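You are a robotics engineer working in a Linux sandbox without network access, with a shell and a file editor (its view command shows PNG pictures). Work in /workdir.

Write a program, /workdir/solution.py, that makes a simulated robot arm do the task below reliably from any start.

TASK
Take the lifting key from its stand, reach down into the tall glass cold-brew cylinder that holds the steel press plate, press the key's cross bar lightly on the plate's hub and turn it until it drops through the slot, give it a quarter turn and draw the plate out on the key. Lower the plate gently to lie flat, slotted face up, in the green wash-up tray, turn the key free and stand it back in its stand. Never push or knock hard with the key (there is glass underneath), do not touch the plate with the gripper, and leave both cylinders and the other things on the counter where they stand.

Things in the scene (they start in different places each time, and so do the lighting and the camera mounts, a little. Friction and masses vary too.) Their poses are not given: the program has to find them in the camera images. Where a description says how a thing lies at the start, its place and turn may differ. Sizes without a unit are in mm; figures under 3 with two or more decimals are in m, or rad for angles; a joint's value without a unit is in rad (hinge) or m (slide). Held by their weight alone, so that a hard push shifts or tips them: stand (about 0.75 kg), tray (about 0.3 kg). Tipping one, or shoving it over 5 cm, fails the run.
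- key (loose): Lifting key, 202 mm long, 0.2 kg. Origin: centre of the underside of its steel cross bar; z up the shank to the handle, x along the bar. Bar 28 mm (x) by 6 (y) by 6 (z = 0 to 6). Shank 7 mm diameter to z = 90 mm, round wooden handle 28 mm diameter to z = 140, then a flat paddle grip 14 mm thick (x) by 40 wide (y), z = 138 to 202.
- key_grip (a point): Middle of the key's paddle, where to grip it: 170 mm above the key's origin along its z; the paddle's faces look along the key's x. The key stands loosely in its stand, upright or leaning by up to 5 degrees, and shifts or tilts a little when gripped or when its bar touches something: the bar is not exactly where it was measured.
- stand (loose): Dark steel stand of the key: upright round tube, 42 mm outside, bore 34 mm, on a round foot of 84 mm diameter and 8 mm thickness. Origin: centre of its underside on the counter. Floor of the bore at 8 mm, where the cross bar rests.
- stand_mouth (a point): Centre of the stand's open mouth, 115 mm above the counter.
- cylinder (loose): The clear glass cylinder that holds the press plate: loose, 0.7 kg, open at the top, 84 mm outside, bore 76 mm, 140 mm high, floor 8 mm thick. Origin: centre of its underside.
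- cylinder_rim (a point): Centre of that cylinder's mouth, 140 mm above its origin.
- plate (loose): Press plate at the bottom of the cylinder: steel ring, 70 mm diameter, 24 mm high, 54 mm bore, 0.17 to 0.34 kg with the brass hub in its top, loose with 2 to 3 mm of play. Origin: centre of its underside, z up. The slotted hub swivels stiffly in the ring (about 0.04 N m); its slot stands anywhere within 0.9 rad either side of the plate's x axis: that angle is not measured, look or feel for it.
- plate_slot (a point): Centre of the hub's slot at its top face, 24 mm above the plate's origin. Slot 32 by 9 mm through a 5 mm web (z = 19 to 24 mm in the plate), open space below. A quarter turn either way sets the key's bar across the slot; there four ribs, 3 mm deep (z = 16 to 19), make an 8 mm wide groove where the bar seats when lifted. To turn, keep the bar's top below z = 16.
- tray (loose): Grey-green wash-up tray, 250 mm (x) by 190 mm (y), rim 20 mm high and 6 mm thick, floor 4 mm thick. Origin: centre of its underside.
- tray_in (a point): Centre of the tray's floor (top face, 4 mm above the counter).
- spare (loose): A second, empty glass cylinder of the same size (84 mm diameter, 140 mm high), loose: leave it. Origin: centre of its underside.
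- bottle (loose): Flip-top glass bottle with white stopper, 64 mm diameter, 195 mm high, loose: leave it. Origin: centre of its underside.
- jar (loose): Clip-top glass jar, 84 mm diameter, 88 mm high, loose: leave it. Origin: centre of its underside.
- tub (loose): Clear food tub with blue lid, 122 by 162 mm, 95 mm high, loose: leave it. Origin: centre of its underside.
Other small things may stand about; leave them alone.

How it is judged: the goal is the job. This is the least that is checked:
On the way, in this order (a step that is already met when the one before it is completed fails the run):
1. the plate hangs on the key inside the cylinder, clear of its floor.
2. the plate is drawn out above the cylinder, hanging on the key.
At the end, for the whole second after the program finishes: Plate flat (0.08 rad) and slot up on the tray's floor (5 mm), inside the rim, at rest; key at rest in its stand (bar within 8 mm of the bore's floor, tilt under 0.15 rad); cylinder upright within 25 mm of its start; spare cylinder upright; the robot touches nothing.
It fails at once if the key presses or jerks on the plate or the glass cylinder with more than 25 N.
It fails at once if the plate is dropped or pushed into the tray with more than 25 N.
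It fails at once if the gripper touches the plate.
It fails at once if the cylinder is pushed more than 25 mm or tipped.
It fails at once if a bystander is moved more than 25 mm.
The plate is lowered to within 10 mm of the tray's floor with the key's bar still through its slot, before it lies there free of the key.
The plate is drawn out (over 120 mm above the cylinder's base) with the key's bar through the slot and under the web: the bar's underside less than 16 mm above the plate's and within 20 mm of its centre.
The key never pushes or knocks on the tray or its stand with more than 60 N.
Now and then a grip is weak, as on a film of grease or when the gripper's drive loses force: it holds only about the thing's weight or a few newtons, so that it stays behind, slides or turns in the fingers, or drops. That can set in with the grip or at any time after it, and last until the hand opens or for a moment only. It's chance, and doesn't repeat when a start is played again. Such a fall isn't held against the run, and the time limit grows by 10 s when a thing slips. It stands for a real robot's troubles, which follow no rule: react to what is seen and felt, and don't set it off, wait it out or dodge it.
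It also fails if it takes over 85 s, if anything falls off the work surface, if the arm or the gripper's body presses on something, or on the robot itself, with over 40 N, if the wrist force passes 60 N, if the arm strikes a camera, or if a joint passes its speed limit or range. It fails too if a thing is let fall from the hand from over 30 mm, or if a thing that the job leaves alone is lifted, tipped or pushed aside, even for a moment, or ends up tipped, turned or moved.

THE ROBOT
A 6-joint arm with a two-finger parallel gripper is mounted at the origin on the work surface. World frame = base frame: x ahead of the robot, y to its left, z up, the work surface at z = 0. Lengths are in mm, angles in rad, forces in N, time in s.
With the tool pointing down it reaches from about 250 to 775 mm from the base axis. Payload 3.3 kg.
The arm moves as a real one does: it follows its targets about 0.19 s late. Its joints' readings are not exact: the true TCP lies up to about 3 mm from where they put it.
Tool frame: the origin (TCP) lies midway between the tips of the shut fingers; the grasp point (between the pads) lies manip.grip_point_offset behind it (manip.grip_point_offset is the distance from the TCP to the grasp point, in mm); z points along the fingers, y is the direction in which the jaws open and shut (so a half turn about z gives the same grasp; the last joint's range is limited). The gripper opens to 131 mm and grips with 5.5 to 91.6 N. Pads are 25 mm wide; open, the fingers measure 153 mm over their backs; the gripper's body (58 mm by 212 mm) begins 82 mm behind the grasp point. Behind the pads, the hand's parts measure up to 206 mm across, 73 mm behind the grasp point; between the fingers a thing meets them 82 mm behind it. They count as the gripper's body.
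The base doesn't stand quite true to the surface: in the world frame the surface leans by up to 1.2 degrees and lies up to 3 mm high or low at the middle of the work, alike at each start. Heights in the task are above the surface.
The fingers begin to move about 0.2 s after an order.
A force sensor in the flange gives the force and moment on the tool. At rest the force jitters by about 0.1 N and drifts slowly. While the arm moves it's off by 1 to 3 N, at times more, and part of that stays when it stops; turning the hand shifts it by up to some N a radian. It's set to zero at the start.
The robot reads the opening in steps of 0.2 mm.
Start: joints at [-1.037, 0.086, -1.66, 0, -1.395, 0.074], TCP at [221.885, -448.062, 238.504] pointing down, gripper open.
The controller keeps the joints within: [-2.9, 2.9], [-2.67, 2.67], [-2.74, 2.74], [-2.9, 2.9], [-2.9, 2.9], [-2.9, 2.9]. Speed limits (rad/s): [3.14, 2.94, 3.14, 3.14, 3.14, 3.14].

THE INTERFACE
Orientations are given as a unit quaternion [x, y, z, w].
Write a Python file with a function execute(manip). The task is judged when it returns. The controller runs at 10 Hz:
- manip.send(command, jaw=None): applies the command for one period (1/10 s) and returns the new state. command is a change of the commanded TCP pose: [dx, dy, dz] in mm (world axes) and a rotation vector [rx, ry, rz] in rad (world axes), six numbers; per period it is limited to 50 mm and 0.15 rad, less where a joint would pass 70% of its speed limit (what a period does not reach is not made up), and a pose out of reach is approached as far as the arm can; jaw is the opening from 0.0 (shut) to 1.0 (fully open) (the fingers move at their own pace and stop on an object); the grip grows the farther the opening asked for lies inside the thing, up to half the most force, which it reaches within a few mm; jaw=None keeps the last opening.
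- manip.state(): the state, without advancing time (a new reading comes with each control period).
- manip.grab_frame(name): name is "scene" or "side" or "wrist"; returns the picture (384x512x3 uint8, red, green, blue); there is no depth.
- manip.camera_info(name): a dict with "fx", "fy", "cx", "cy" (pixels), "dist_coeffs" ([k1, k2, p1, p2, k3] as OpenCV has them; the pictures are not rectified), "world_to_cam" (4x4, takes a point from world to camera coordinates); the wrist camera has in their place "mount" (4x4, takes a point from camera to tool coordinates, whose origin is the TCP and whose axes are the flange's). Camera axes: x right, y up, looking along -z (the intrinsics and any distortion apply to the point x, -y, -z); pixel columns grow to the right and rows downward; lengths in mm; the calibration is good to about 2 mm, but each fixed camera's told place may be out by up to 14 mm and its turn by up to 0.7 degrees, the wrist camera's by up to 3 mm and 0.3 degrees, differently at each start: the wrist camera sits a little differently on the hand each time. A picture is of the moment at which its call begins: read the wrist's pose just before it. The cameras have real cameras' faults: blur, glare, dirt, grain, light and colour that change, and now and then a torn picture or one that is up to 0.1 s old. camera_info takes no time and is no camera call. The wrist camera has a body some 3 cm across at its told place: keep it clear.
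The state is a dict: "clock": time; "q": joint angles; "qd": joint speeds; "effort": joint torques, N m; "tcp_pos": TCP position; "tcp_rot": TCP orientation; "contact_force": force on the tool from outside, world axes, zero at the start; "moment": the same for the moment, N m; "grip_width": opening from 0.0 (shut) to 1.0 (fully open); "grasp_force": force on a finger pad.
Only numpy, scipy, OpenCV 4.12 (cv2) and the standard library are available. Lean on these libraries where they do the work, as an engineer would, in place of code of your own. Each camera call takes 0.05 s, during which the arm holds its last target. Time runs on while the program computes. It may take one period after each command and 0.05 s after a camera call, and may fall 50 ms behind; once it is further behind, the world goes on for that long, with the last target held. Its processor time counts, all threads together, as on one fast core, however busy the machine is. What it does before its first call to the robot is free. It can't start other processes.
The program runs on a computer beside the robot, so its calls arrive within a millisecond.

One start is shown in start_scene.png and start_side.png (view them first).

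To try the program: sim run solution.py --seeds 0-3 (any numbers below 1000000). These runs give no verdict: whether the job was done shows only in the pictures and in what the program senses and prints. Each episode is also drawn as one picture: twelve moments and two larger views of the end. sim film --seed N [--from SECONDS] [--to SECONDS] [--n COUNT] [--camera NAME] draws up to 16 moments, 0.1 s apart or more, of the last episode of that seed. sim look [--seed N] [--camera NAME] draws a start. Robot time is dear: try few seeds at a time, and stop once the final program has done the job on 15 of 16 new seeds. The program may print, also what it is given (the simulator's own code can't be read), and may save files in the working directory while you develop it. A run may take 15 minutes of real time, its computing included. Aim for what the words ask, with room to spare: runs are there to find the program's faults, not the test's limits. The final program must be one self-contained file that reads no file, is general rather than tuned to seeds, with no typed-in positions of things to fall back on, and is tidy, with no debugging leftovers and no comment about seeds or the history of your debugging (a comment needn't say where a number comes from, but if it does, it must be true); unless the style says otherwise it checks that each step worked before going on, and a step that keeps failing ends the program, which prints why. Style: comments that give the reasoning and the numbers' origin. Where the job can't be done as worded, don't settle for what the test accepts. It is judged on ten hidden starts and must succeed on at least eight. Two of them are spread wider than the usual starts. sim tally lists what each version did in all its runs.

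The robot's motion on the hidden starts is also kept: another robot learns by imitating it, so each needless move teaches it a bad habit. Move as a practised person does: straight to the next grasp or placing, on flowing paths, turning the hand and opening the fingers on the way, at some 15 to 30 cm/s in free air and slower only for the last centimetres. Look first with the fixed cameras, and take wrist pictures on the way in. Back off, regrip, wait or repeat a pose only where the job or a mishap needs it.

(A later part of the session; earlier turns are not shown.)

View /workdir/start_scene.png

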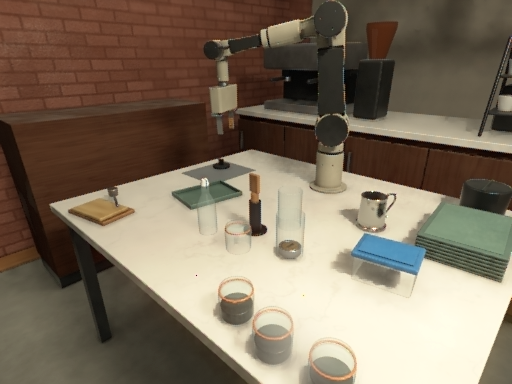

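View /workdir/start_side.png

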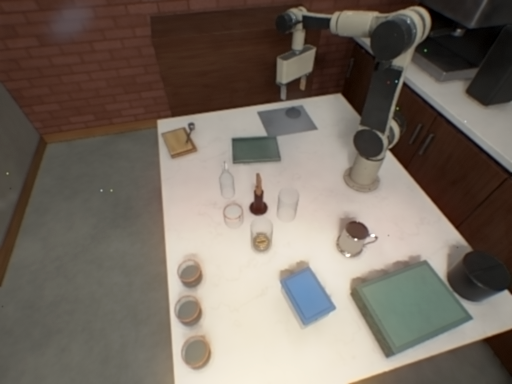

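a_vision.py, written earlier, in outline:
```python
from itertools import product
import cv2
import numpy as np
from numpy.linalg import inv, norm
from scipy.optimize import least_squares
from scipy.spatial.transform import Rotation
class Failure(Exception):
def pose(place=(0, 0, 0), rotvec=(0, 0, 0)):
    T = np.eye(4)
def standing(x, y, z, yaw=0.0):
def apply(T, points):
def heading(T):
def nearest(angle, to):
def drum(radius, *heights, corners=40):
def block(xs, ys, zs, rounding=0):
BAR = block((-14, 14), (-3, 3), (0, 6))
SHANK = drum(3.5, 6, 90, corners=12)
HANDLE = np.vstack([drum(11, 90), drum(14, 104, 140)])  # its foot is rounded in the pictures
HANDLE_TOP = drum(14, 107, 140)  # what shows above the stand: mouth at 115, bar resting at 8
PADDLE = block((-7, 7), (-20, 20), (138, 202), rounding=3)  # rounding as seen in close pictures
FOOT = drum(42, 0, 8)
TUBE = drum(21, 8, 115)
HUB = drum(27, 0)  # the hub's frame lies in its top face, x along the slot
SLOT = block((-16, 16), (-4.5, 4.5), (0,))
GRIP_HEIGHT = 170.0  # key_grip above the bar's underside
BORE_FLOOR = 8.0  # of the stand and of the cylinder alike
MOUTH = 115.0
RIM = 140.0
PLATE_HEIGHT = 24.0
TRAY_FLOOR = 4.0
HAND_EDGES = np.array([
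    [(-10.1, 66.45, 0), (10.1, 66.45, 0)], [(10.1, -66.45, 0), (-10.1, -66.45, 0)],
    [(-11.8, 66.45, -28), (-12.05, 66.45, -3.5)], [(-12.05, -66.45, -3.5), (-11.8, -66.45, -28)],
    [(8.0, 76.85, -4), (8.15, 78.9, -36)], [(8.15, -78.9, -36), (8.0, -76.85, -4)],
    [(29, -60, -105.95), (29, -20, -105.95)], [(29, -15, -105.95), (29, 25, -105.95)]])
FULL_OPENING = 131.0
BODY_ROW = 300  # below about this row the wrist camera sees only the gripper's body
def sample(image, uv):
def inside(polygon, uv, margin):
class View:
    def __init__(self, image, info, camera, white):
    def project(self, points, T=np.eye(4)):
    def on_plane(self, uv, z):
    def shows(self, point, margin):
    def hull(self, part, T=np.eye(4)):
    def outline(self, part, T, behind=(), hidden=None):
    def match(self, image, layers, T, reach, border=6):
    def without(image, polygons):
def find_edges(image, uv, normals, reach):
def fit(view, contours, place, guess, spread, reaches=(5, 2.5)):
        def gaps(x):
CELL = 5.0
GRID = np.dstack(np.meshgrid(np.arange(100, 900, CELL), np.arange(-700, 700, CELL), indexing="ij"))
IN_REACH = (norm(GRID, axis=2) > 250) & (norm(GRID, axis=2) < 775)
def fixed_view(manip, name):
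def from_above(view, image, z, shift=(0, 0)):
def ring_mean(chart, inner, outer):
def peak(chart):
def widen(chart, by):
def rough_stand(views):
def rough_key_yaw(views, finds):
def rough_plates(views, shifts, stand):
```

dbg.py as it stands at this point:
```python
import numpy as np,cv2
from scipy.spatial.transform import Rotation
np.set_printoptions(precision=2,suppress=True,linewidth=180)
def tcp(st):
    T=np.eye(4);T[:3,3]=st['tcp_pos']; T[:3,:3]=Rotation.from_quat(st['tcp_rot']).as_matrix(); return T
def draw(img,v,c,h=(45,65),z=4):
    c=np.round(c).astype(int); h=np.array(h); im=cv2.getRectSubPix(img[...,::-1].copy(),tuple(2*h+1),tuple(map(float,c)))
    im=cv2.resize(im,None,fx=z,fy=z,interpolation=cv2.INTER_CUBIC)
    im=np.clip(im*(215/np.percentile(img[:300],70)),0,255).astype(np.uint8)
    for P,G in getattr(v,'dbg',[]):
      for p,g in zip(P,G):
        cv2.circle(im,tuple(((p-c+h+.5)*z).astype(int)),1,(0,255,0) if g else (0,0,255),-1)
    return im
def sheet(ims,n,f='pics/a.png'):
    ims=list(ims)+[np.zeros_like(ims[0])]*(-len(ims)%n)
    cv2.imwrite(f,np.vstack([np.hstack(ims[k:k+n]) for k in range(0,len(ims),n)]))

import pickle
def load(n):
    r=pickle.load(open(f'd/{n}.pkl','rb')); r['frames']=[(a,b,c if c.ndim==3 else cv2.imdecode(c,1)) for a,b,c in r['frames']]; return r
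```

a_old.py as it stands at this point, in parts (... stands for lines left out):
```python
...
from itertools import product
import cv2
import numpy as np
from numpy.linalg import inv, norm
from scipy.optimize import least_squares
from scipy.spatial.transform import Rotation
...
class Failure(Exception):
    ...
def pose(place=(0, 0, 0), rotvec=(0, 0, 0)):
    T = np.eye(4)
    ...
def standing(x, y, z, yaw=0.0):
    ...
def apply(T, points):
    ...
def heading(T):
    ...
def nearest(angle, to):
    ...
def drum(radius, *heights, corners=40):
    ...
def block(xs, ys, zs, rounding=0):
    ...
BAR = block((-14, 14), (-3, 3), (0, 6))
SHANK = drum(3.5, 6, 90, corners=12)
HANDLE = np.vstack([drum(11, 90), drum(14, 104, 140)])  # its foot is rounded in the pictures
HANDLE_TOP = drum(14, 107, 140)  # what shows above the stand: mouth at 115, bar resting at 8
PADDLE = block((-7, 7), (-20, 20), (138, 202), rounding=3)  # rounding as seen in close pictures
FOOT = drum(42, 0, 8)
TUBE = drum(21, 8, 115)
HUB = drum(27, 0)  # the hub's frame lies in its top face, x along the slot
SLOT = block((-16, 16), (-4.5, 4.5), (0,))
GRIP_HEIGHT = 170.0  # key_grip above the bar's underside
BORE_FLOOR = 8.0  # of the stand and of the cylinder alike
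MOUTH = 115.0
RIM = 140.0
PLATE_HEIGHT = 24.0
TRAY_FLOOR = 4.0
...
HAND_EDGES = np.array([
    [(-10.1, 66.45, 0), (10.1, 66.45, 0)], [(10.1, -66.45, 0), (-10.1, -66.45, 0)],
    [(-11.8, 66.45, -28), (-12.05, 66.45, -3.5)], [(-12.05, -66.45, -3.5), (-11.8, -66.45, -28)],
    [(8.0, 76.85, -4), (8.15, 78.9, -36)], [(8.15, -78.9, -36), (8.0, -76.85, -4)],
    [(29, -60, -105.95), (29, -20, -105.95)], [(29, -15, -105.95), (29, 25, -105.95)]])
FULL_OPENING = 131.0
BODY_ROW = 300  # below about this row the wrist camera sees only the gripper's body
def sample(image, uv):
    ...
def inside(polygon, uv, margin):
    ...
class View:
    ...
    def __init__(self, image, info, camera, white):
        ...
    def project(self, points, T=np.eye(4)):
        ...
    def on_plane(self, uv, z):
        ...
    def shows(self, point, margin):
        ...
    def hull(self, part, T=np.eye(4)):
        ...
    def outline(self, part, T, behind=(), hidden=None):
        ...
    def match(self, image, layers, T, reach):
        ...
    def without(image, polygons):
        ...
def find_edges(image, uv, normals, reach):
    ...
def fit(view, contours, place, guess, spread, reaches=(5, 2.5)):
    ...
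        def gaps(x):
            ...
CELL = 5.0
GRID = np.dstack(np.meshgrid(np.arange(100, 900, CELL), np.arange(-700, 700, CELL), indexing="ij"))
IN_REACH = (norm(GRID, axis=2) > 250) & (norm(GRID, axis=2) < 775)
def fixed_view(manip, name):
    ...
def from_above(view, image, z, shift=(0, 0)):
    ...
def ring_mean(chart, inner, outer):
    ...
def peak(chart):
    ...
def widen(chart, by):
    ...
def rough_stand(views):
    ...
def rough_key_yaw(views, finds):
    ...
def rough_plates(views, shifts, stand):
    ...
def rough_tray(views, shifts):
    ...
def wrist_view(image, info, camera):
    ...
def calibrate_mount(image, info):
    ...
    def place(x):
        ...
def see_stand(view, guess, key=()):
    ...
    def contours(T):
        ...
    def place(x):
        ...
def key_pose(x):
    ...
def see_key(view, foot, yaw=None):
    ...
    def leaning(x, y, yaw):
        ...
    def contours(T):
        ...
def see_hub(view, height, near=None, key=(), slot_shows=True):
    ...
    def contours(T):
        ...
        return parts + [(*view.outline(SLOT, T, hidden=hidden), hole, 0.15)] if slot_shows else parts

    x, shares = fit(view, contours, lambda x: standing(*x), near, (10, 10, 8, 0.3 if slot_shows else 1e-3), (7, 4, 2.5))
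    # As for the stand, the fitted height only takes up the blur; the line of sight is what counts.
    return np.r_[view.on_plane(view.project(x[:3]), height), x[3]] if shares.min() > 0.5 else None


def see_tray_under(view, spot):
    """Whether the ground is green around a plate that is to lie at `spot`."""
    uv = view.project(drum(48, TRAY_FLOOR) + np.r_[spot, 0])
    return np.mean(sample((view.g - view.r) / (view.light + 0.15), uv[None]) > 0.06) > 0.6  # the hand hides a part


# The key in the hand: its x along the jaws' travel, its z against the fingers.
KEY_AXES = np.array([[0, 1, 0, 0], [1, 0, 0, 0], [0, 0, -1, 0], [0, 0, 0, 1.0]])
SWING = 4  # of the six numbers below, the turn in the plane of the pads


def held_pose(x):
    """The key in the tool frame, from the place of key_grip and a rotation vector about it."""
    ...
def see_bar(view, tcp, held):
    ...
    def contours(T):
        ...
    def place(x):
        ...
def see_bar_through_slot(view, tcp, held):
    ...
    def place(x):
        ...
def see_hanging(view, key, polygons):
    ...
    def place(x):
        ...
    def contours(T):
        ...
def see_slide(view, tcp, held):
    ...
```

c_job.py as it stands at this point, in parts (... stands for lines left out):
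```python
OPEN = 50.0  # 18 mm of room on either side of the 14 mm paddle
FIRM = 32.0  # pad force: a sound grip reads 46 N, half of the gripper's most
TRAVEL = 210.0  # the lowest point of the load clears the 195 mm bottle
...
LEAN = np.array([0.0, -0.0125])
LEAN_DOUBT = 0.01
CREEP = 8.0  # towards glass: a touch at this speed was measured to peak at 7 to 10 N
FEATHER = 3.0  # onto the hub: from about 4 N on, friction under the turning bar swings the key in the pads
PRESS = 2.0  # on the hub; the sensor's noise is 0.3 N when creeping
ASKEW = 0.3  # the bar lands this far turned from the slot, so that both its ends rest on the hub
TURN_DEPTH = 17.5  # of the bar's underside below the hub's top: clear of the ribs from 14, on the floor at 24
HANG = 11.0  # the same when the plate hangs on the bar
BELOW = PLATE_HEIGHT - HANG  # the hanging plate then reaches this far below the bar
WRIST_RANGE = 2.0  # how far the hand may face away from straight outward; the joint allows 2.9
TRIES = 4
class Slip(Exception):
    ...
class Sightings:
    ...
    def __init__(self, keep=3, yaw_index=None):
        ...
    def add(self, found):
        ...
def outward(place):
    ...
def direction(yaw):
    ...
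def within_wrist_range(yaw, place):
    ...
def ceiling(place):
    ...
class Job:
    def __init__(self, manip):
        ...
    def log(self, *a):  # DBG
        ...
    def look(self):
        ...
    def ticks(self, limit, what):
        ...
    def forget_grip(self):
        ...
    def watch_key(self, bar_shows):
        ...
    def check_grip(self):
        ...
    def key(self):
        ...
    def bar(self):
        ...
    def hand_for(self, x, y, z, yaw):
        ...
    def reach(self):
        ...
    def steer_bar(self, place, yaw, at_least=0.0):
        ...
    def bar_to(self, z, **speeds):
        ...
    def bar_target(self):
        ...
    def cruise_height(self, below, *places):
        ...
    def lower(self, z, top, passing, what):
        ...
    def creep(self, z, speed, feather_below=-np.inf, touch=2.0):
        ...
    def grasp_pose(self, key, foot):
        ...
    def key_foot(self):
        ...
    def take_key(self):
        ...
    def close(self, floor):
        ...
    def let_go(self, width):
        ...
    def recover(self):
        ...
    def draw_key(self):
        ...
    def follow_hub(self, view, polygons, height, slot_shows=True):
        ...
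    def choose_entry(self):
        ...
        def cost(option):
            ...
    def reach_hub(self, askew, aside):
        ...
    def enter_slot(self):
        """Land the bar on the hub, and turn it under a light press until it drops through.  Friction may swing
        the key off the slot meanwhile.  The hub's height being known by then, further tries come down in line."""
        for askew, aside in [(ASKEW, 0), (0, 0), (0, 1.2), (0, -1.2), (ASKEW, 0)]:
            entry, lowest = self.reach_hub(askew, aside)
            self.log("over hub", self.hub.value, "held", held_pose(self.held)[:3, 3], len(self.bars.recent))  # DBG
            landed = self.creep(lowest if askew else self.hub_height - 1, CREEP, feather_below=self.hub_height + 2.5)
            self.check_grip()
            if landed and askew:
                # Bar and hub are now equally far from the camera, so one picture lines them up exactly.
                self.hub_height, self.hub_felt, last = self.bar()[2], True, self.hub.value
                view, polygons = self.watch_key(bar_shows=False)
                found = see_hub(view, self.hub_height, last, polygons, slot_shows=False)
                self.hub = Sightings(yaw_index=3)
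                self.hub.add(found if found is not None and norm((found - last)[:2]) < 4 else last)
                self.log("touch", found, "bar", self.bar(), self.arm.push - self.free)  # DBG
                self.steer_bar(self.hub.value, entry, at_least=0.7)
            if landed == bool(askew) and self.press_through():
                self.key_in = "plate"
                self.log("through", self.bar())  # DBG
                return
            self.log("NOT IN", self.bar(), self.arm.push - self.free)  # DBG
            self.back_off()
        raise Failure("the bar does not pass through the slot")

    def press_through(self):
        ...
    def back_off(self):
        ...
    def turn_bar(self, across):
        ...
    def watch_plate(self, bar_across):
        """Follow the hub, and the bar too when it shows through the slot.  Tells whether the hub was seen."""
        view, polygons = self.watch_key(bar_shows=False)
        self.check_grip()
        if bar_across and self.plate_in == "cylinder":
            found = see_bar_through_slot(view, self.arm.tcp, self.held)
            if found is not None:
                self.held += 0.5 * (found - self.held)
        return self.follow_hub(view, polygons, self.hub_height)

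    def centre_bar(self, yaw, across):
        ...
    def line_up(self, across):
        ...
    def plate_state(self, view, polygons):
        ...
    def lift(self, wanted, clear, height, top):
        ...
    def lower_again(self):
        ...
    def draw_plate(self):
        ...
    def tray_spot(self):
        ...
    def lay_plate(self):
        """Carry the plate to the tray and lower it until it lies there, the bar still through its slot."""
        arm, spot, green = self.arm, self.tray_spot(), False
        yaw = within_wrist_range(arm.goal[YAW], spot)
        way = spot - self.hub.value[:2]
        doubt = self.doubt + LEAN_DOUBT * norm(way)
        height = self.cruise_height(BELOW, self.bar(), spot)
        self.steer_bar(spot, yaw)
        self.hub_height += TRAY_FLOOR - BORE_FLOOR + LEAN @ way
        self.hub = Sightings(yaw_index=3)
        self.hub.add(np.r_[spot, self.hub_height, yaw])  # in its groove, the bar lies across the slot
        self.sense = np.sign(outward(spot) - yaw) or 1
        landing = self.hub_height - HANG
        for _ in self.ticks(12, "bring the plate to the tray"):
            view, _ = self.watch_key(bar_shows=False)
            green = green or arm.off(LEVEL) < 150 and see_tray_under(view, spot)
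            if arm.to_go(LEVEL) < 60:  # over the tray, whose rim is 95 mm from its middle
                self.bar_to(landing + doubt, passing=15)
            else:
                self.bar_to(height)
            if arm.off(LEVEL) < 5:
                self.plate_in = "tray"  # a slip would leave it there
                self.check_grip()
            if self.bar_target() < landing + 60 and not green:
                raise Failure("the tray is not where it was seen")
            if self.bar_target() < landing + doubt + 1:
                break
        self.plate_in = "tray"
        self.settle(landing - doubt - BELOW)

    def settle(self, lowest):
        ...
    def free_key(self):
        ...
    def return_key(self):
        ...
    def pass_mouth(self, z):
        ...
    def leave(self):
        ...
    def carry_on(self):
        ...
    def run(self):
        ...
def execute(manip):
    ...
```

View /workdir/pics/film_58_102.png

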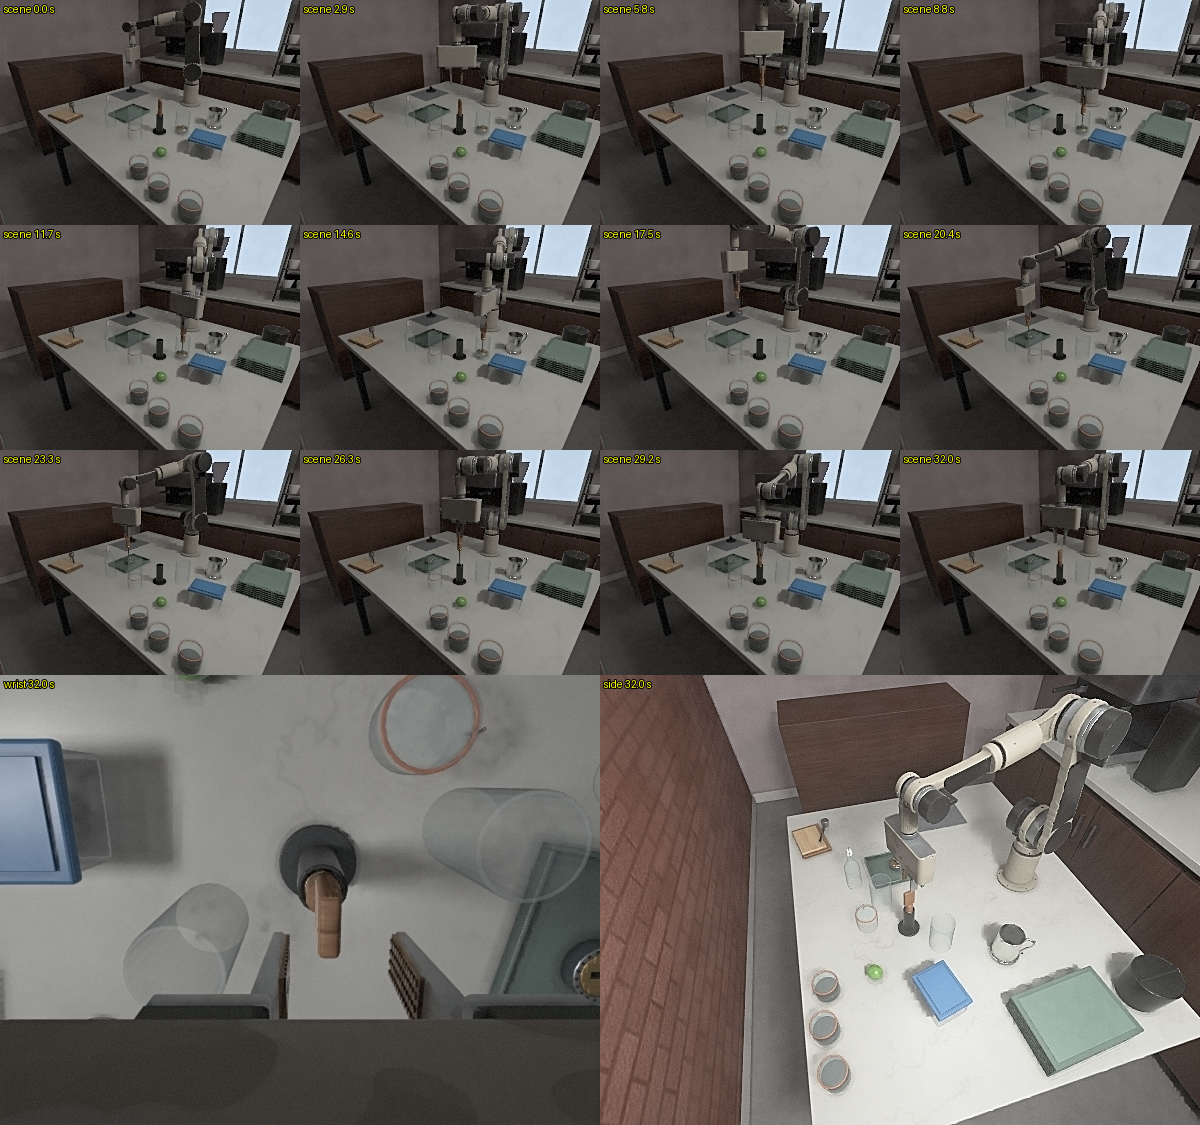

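```bash
cd /workdir && sim run solution.py --seeds 104-109 | grep -v drawn
```

```text
seed 104: ran (36.23 s, 0.08 s of it while the program computed)
  peaks (forces smoothed over 0.04 s; joint_speed as a share of its limit): {'wrist_N': 5.43, 'joint_speed': 0.34}
seed 105: ran (35.21 s, 0.06 s of it while the program computed)
  peaks (forces smoothed over 0.04 s; joint_speed as a share of its limit): {'wrist_N': 6.05, 'joint_speed': 0.33}
seed 106: ran (33.56 s, 0.06 s of it while the program computed)
  peaks (forces smoothed over 0.04 s; joint_speed as a share of its limit): {'wrist_N': 5.6, 'joint_speed': 0.48}
seed 107: ran (33.98 s, 0.13 s of it while the program computed)
  peaks (forces smoothed over 0.04 s; joint_speed as a share of its limit): {'wrist_N': 5.87, 'joint_speed': 0.34}
seed 108: ran (34.66 s, 0.16 s of it while the program computed)
  peaks (forces smoothed over 0.04 s; joint_speed as a share of its limit): {'wrist_N': 6.35, 'joint_speed': 0.45}
seed 109: ran (36.51 s, 0.11 s of it while the program computed)
  peaks (forces smoothed over 0.04 s; joint_speed as a share of its limit): {'wrist_N': 5.83, 'joint_speed': 0.34}
6 run
```

```bash
cd /workdir && sim run solution.py --seeds 110-115 | grep -v drawn; sim tally | tail -8; python3 - <<'E'
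import cv2,glob,numpy as np
for name,R in(('a',range(100,108)),('b',range(108,116))):
    ims=[]
    for s in R:
        im=cv2.imread(sorted(glob.glob(f'pics/film_*_{s}.png'))[-1])[675:]
        im=np.hstack([im[:340,:600],cv2.resize(im[110:330,740:1060],(495,340),interpolation=cv2.INTER_CUBIC)]); cv2.putText(im,str(s),(250,30),0,1,(0,0,255),2); ims.append(im)
    cv2.imwrite(f'pics/{name}.png',np.vstack([np.hstack(ims[k:k+2]) for k in range(0,8,2)]))
E
```

View /workdir/pics/a.png

View /workdir/pics/b.png

```text
seed 110: ran (37.08 s, 0.12 s of it while the program computed)
  peaks (forces smoothed over 0.04 s; joint_speed as a share of its limit): {'wrist_N': 8.86, 'joint_speed': 0.35}
seed 111: ran (34.82 s, 0.07 s of it while the program computed)
  peaks (forces smoothed over 0.04 s; joint_speed as a share of its limit): {'wrist_N': 5.85, 'joint_speed': 0.34}
seed 112: ran (33.46 s, 0.11 s of it while the program computed)
  peaks (forces smoothed over 0.04 s; joint_speed as a share of its limit): {'wrist_N': 5.92, 'joint_speed': 0.41}
seed 113: ran (21.67 s, 0.17 s of it while the program computed)
  peaks (forces smoothed over 0.04 s; joint_speed as a share of its limit): {'wrist_N': 7.48, 'joint_speed': 0.34}
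  printed:
    Stopped: the tray is not where it was seen
seed 114: ran (34.7 s, 0.15 s of it while the program computed)
  peaks (forces smoothed over 0.04 s; joint_speed as a share of its limit): {'wrist_N': 6.38, 'joint_speed': 0.34}
seed 115: ran (33.9 s, 0.05 s of it while the program computed)
  peaks (forces smoothed over 0.04 s; joint_speed as a share of its limit): {'wrist_N': 5.74, 'joint_speed': 0.4}
6 run
version 12, dev.py: 1 runs, on seeds 12; peak wrist force 59 N, highest fall 36 mm, largest shift of a thing to be left alone 27 mm
version 13, dev.py: 1 runs, on seeds 13; peak wrist force 16 N, highest fall 4 mm, largest shift of a thing to be left alone 0 mm
version 14, dev.py: 1 runs, on seeds 14; peak wrist force 5 N, highest fall 3 mm, largest shift of a thing to be left alone 1 mm
version 15, dev.py: 1 runs, on seeds 12; peak wrist force 6 N, highest fall 21 mm, largest shift of a thing to be left alone 1 mm
version 16, dev.py: 1 runs, on seeds 14; peak wrist force 10 N, highest fall 4 mm, largest shift of a thing to be left alone 2 mm
version 17, dev.py: 4 runs, on seeds 20-23; peak wrist force 11 N, highest fall 4 mm, largest shift of a thing to be left alone 0 mm
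version 18, dev.py: 4 runs, on seeds 24-27; peak wrist force 7 N, highest fall 4 mm, largest shift of a thing to be left alone 0 mm
version 19, solution.py as it stands: 16 runs, on seeds 100-115; peak wrist force 11 N, highest fall 4 mm, largest shift of a thing to be left alone 1 mm
```

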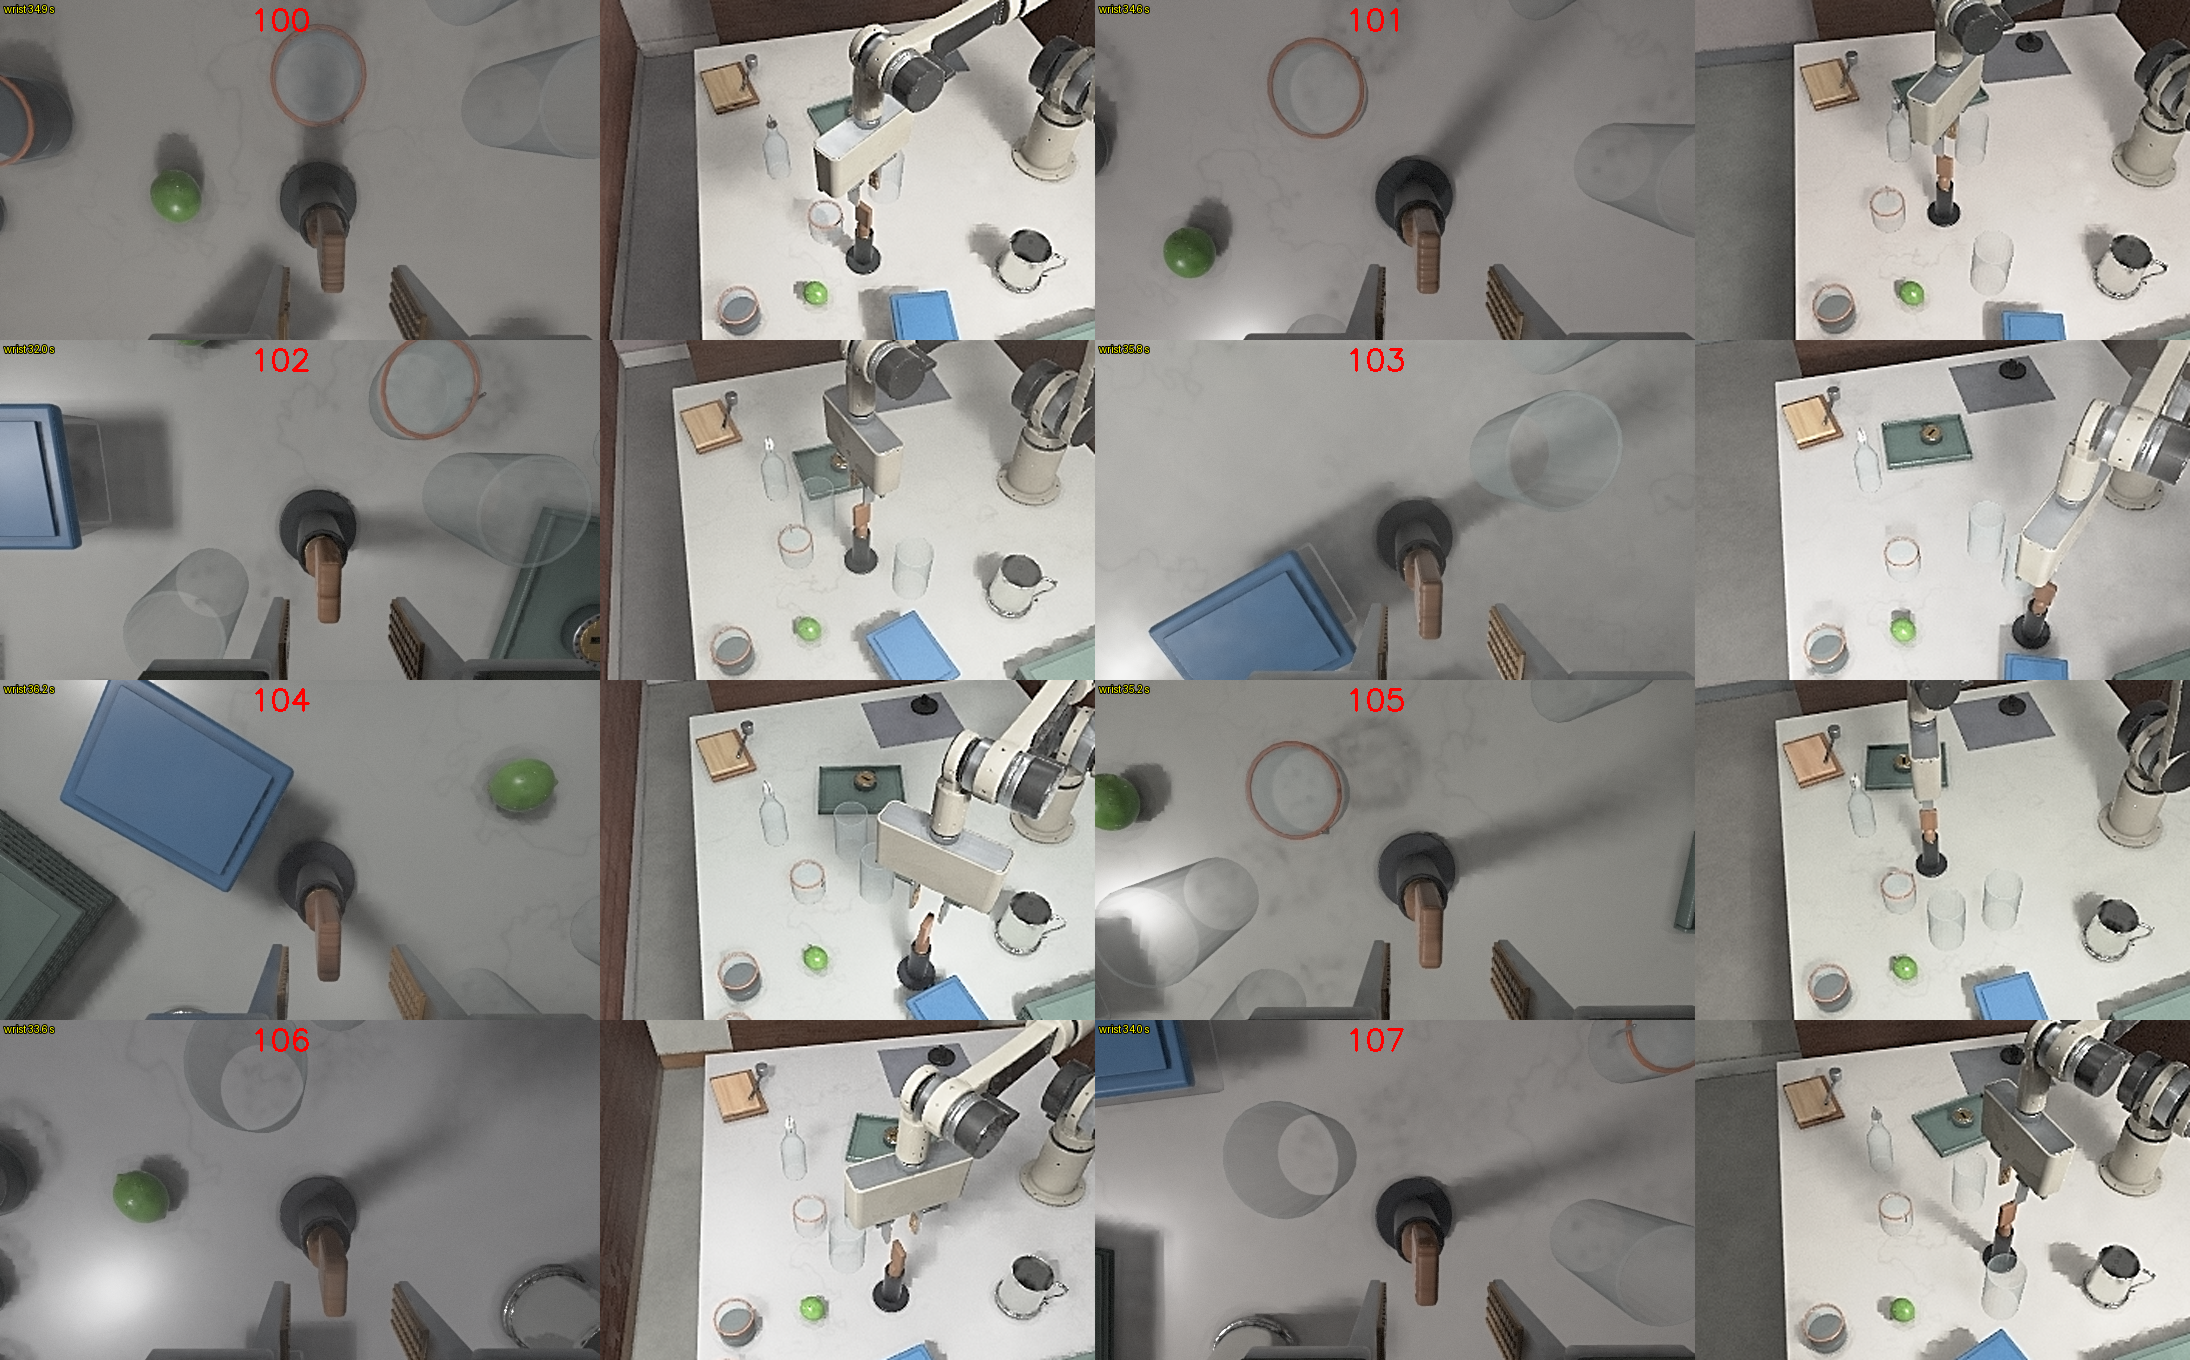

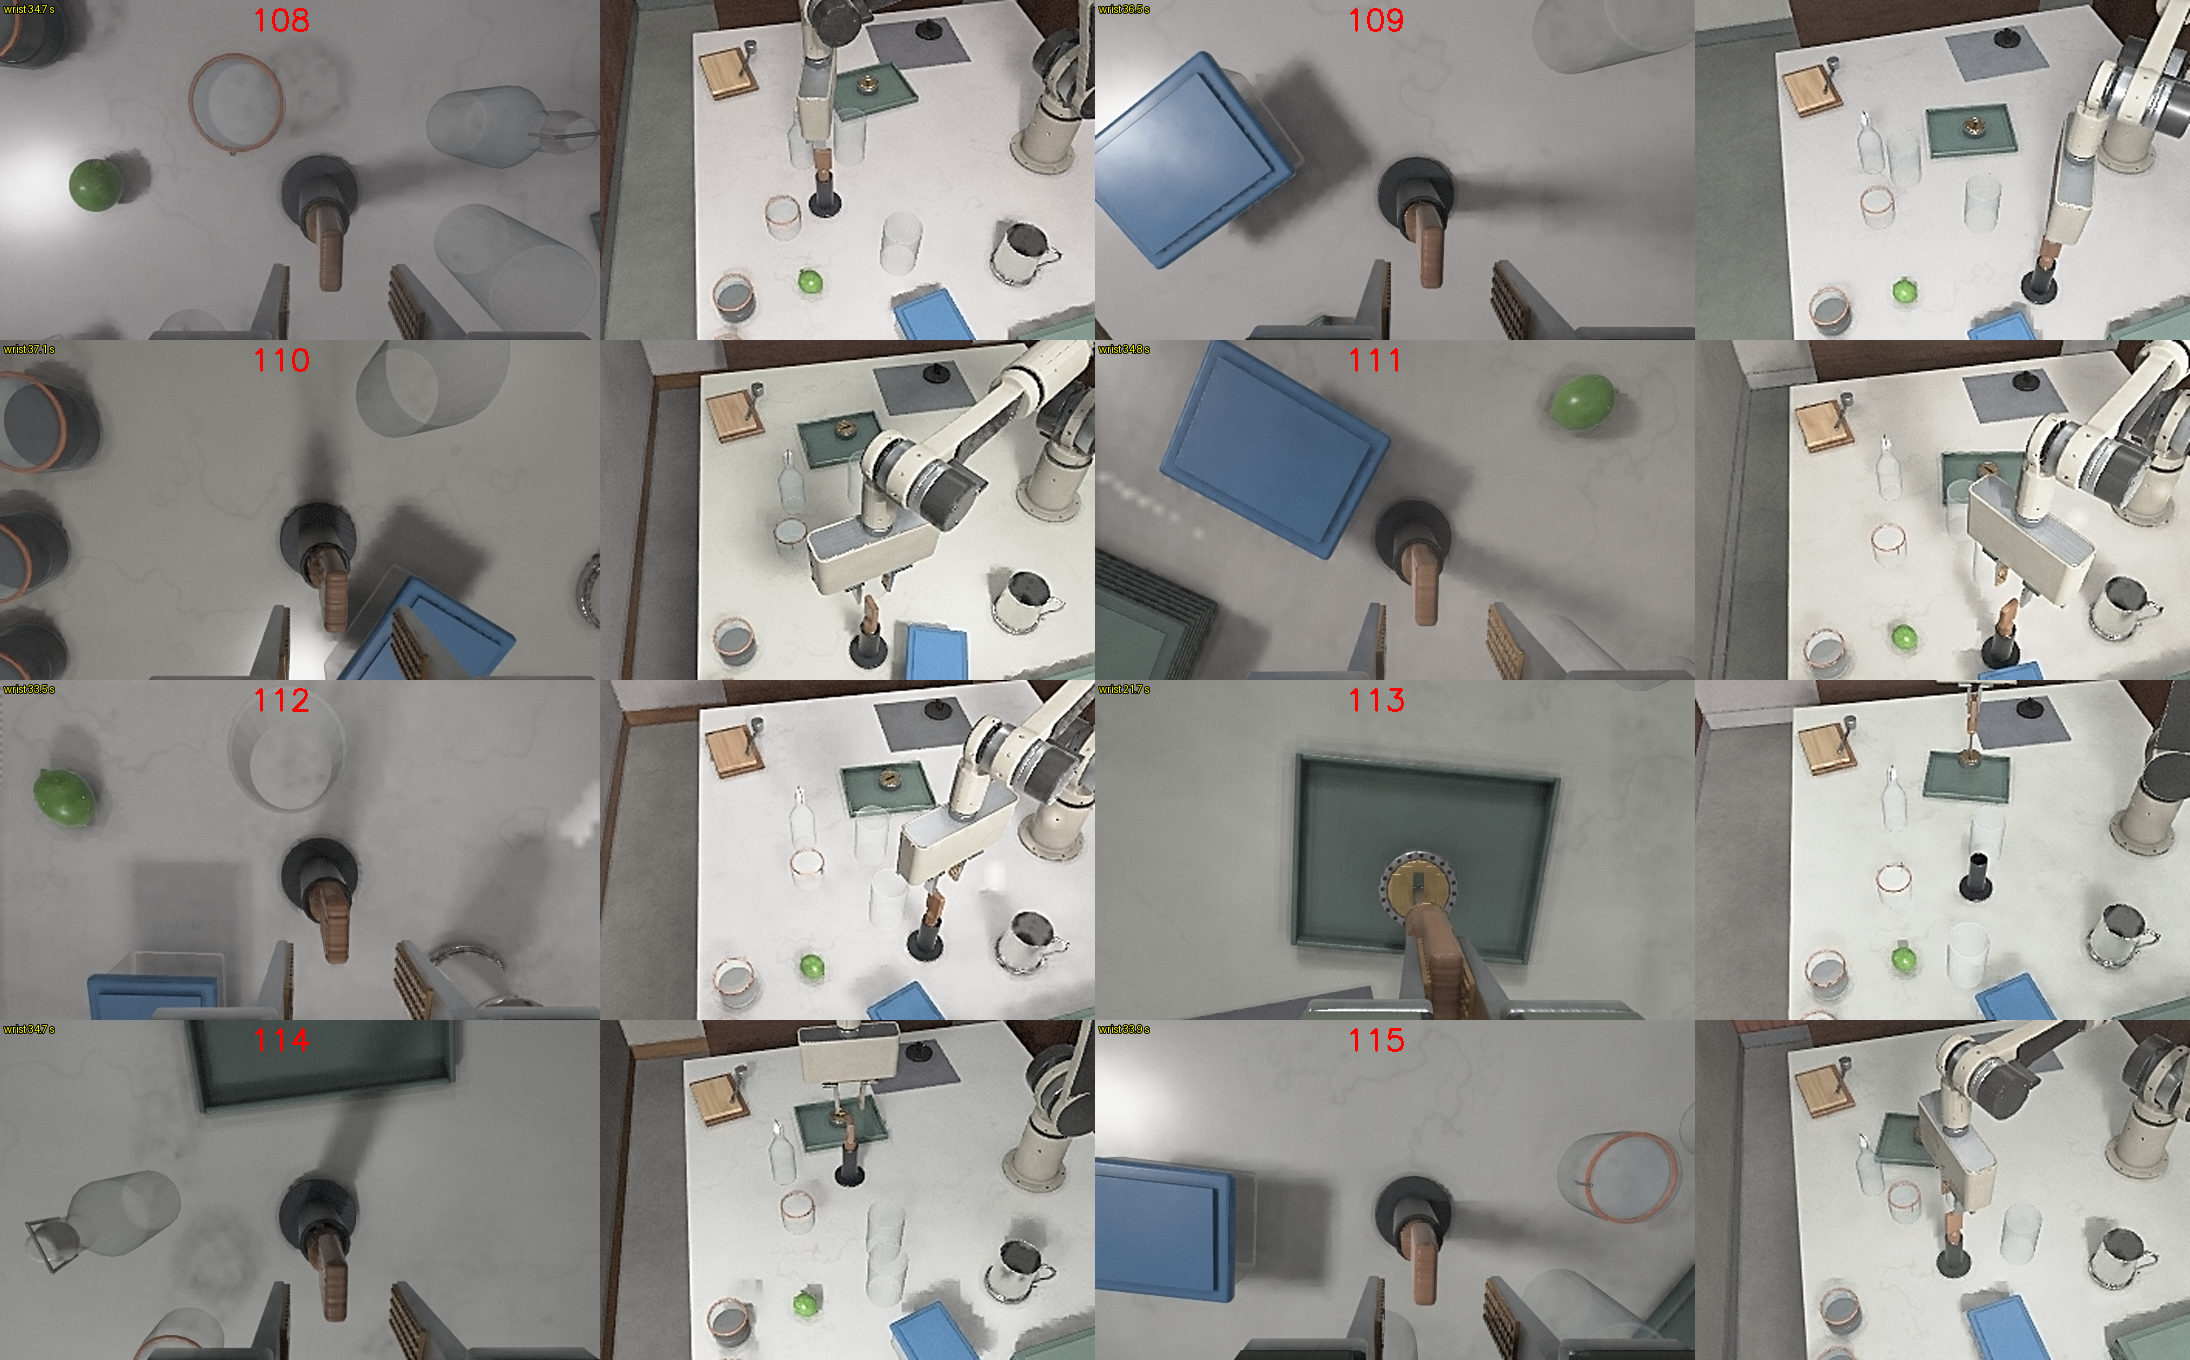

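```bash
cd /workdir && cp a_vision.py a_old.py && python3 - <<'E'
s=open('a_vision.py').read()
i=s.index('def see_tray_under'); j=s.index('# The key in the hand: its x')
s=s[:i]+'''def see_tray_under(view, spot, load):
    """Whether the ground is green around a plate that is to lie at `spot`, as far as the hand and the
    polygons of its `load` let it be seen."""
    uv = view.project(drum(48, TRAY_FLOOR) + np.r_[spot, 0])
    seen = ((uv > 0) & (uv < (512, BODY_ROW))).all(1)
    for polygon in view.hidden + load:
        seen &= ~inside(polygon, uv, 3)
    green = sample((view.g - view.r) / (view.light + 0.15), uv[None])[0] > 0.06  # the tray gives 0.1 to 0.2
    return seen.mean() > 0.3 and green[seen].mean() > 0.7


'''+s[j:]
open('a_vision.py','w').write(s)
s=open('c_job.py').read()
s=s.replace('''            view, _ = self.watch_key(bar_shows=False)
            green = green or arm.off(LEVEL) < 150 and see_tray_under(view, spot)
''','''            view, polygons = self.watch_key(bar_shows=False)
            if not green and arm.off(LEVEL) < 150:
                green = see_tray_under(view, spot, polygons + [view.hull(drum(35, -BELOW, HANG), self.key())[1]])
''')
open('c_job.py','w').write(s)
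E
cat > t23.py <<'E'
from a_vision import *
import a_old as O
from dbg import *
for f in ['h%d'%i for i in range(1,11)]+['k11','k13','m12','m14']+['n%d'%i for i in range(20,28)]:
    r=load(f); I=r['info']['wrist']; mt=calibrate_mount(r['frames'][0][2],I)
    L=[s for s in r['states'] if s['tcp_pos'][2]<178 and s['grasp_force']>5 and s['clock']>17]
    L=[s for s in L if s['tcp_pos'][1]<-150][0]; spot=np.array(L['tcp_pos'][:2]); o=n_=k=0; G=[]; sh=[]
    for n,s,im in r['frames']:
        if n=='wrist' and L['clock']-4<s['clock']<L['clock'] and norm(s['tcp_pos'][:2]-spot)<150 and s['tcp_pos'][2]>250:
            T=tcp(s); v=wrist_view(im,I,T@mt); h=7; v.hidden=[v.hull(block((-13,13),(d*h,d*(h+13)),(-70,0)),T)[1] for d in(-1,1)]+[np.float32([(0, 278), (512, 278), (512, 384), (0, 384)])]
            K=T@held_pose(np.array([0,0,-11,0,0,0.])); load_=[v.hull(p,K)[1] for p in(SHANK,HANDLE,PADDLE,drum(35,-13,11))]
            k+=1; o+=O.see_tray_under(v,spot); n_+=see_tray_under(v,spot,load_)
            g=sample((v.g-v.r)/(v.light+.15),v.project(drum(48,4)+np.r_[spot,0])[None])[0]; G.append(np.percentile(g,70)); sh.append((g>.06).mean())
    print(f,k,'old',o,'new',n_,'green %.2f'%np.median(G),'old share max %.2f last %.2f'%(max(sh),sh[-1]))
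E
python3 t23.py
```

```text
h1 7 old 7 new 7 green 0.20 old share max 1.00 last 0.70
h2 8 old 6 new 8 green 0.16 old share max 1.00 last 0.62
h3 7 old 0 new 5 green 0.12 old share max 0.60 last 0.60
h4 8 old 3 new 5 green 0.12 old share max 0.62 last 0.62
h5 8 old 4 new 8 green 0.15 old share max 1.00 last 0.60
h6 7 old 0 new 6 green 0.12 old share max 0.60 last 0.60
h7 7 old 7 new 7 green 0.15 old share max 1.00 last 0.62
h8 8 old 8 new 8 green 0.14 old share max 1.00 last 0.62
h9 7 old 2 new 5 green 0.14 old share max 0.62 last 0.62
h10 7 old 1 new 6 green 0.11 old share max 0.62 last 0.62
k11 7 old 7 new 7 green 0.14 old share max 1.00 last 0.62
k13 6 old 4 new 6 green 0.14 old share max 0.85 last 0.62
m12 7 old 7 new 7 green 0.15 old share max 1.00 last 0.62
m14 7 old 7 new 7 green 0.14 old share max 1.00 last 0.62
n20 7 old 6 new 7 green 0.16 old share max 1.00 last 0.62
n21 7 old 3 new 4 green 0.15 old share max 0.68 last 0.68
n22 7 old 7 new 7 green 0.15 old share max 1.00 last 0.62
n23 7 old 4 new 7 green 0.13 old share max 1.00 last 0.60
n24 7 old 1 new 7 green 0.13 old share max 0.80 last 0.60
n25 6 old 6 new 6 green 0.15 old share max 1.00 last 0.62
n26 7 old 1 new 5 green 0.12 old share max 0.62 last 0.62
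n27 7 old 1 new 4 green 0.12 old share max 0.62 last 0.62
```

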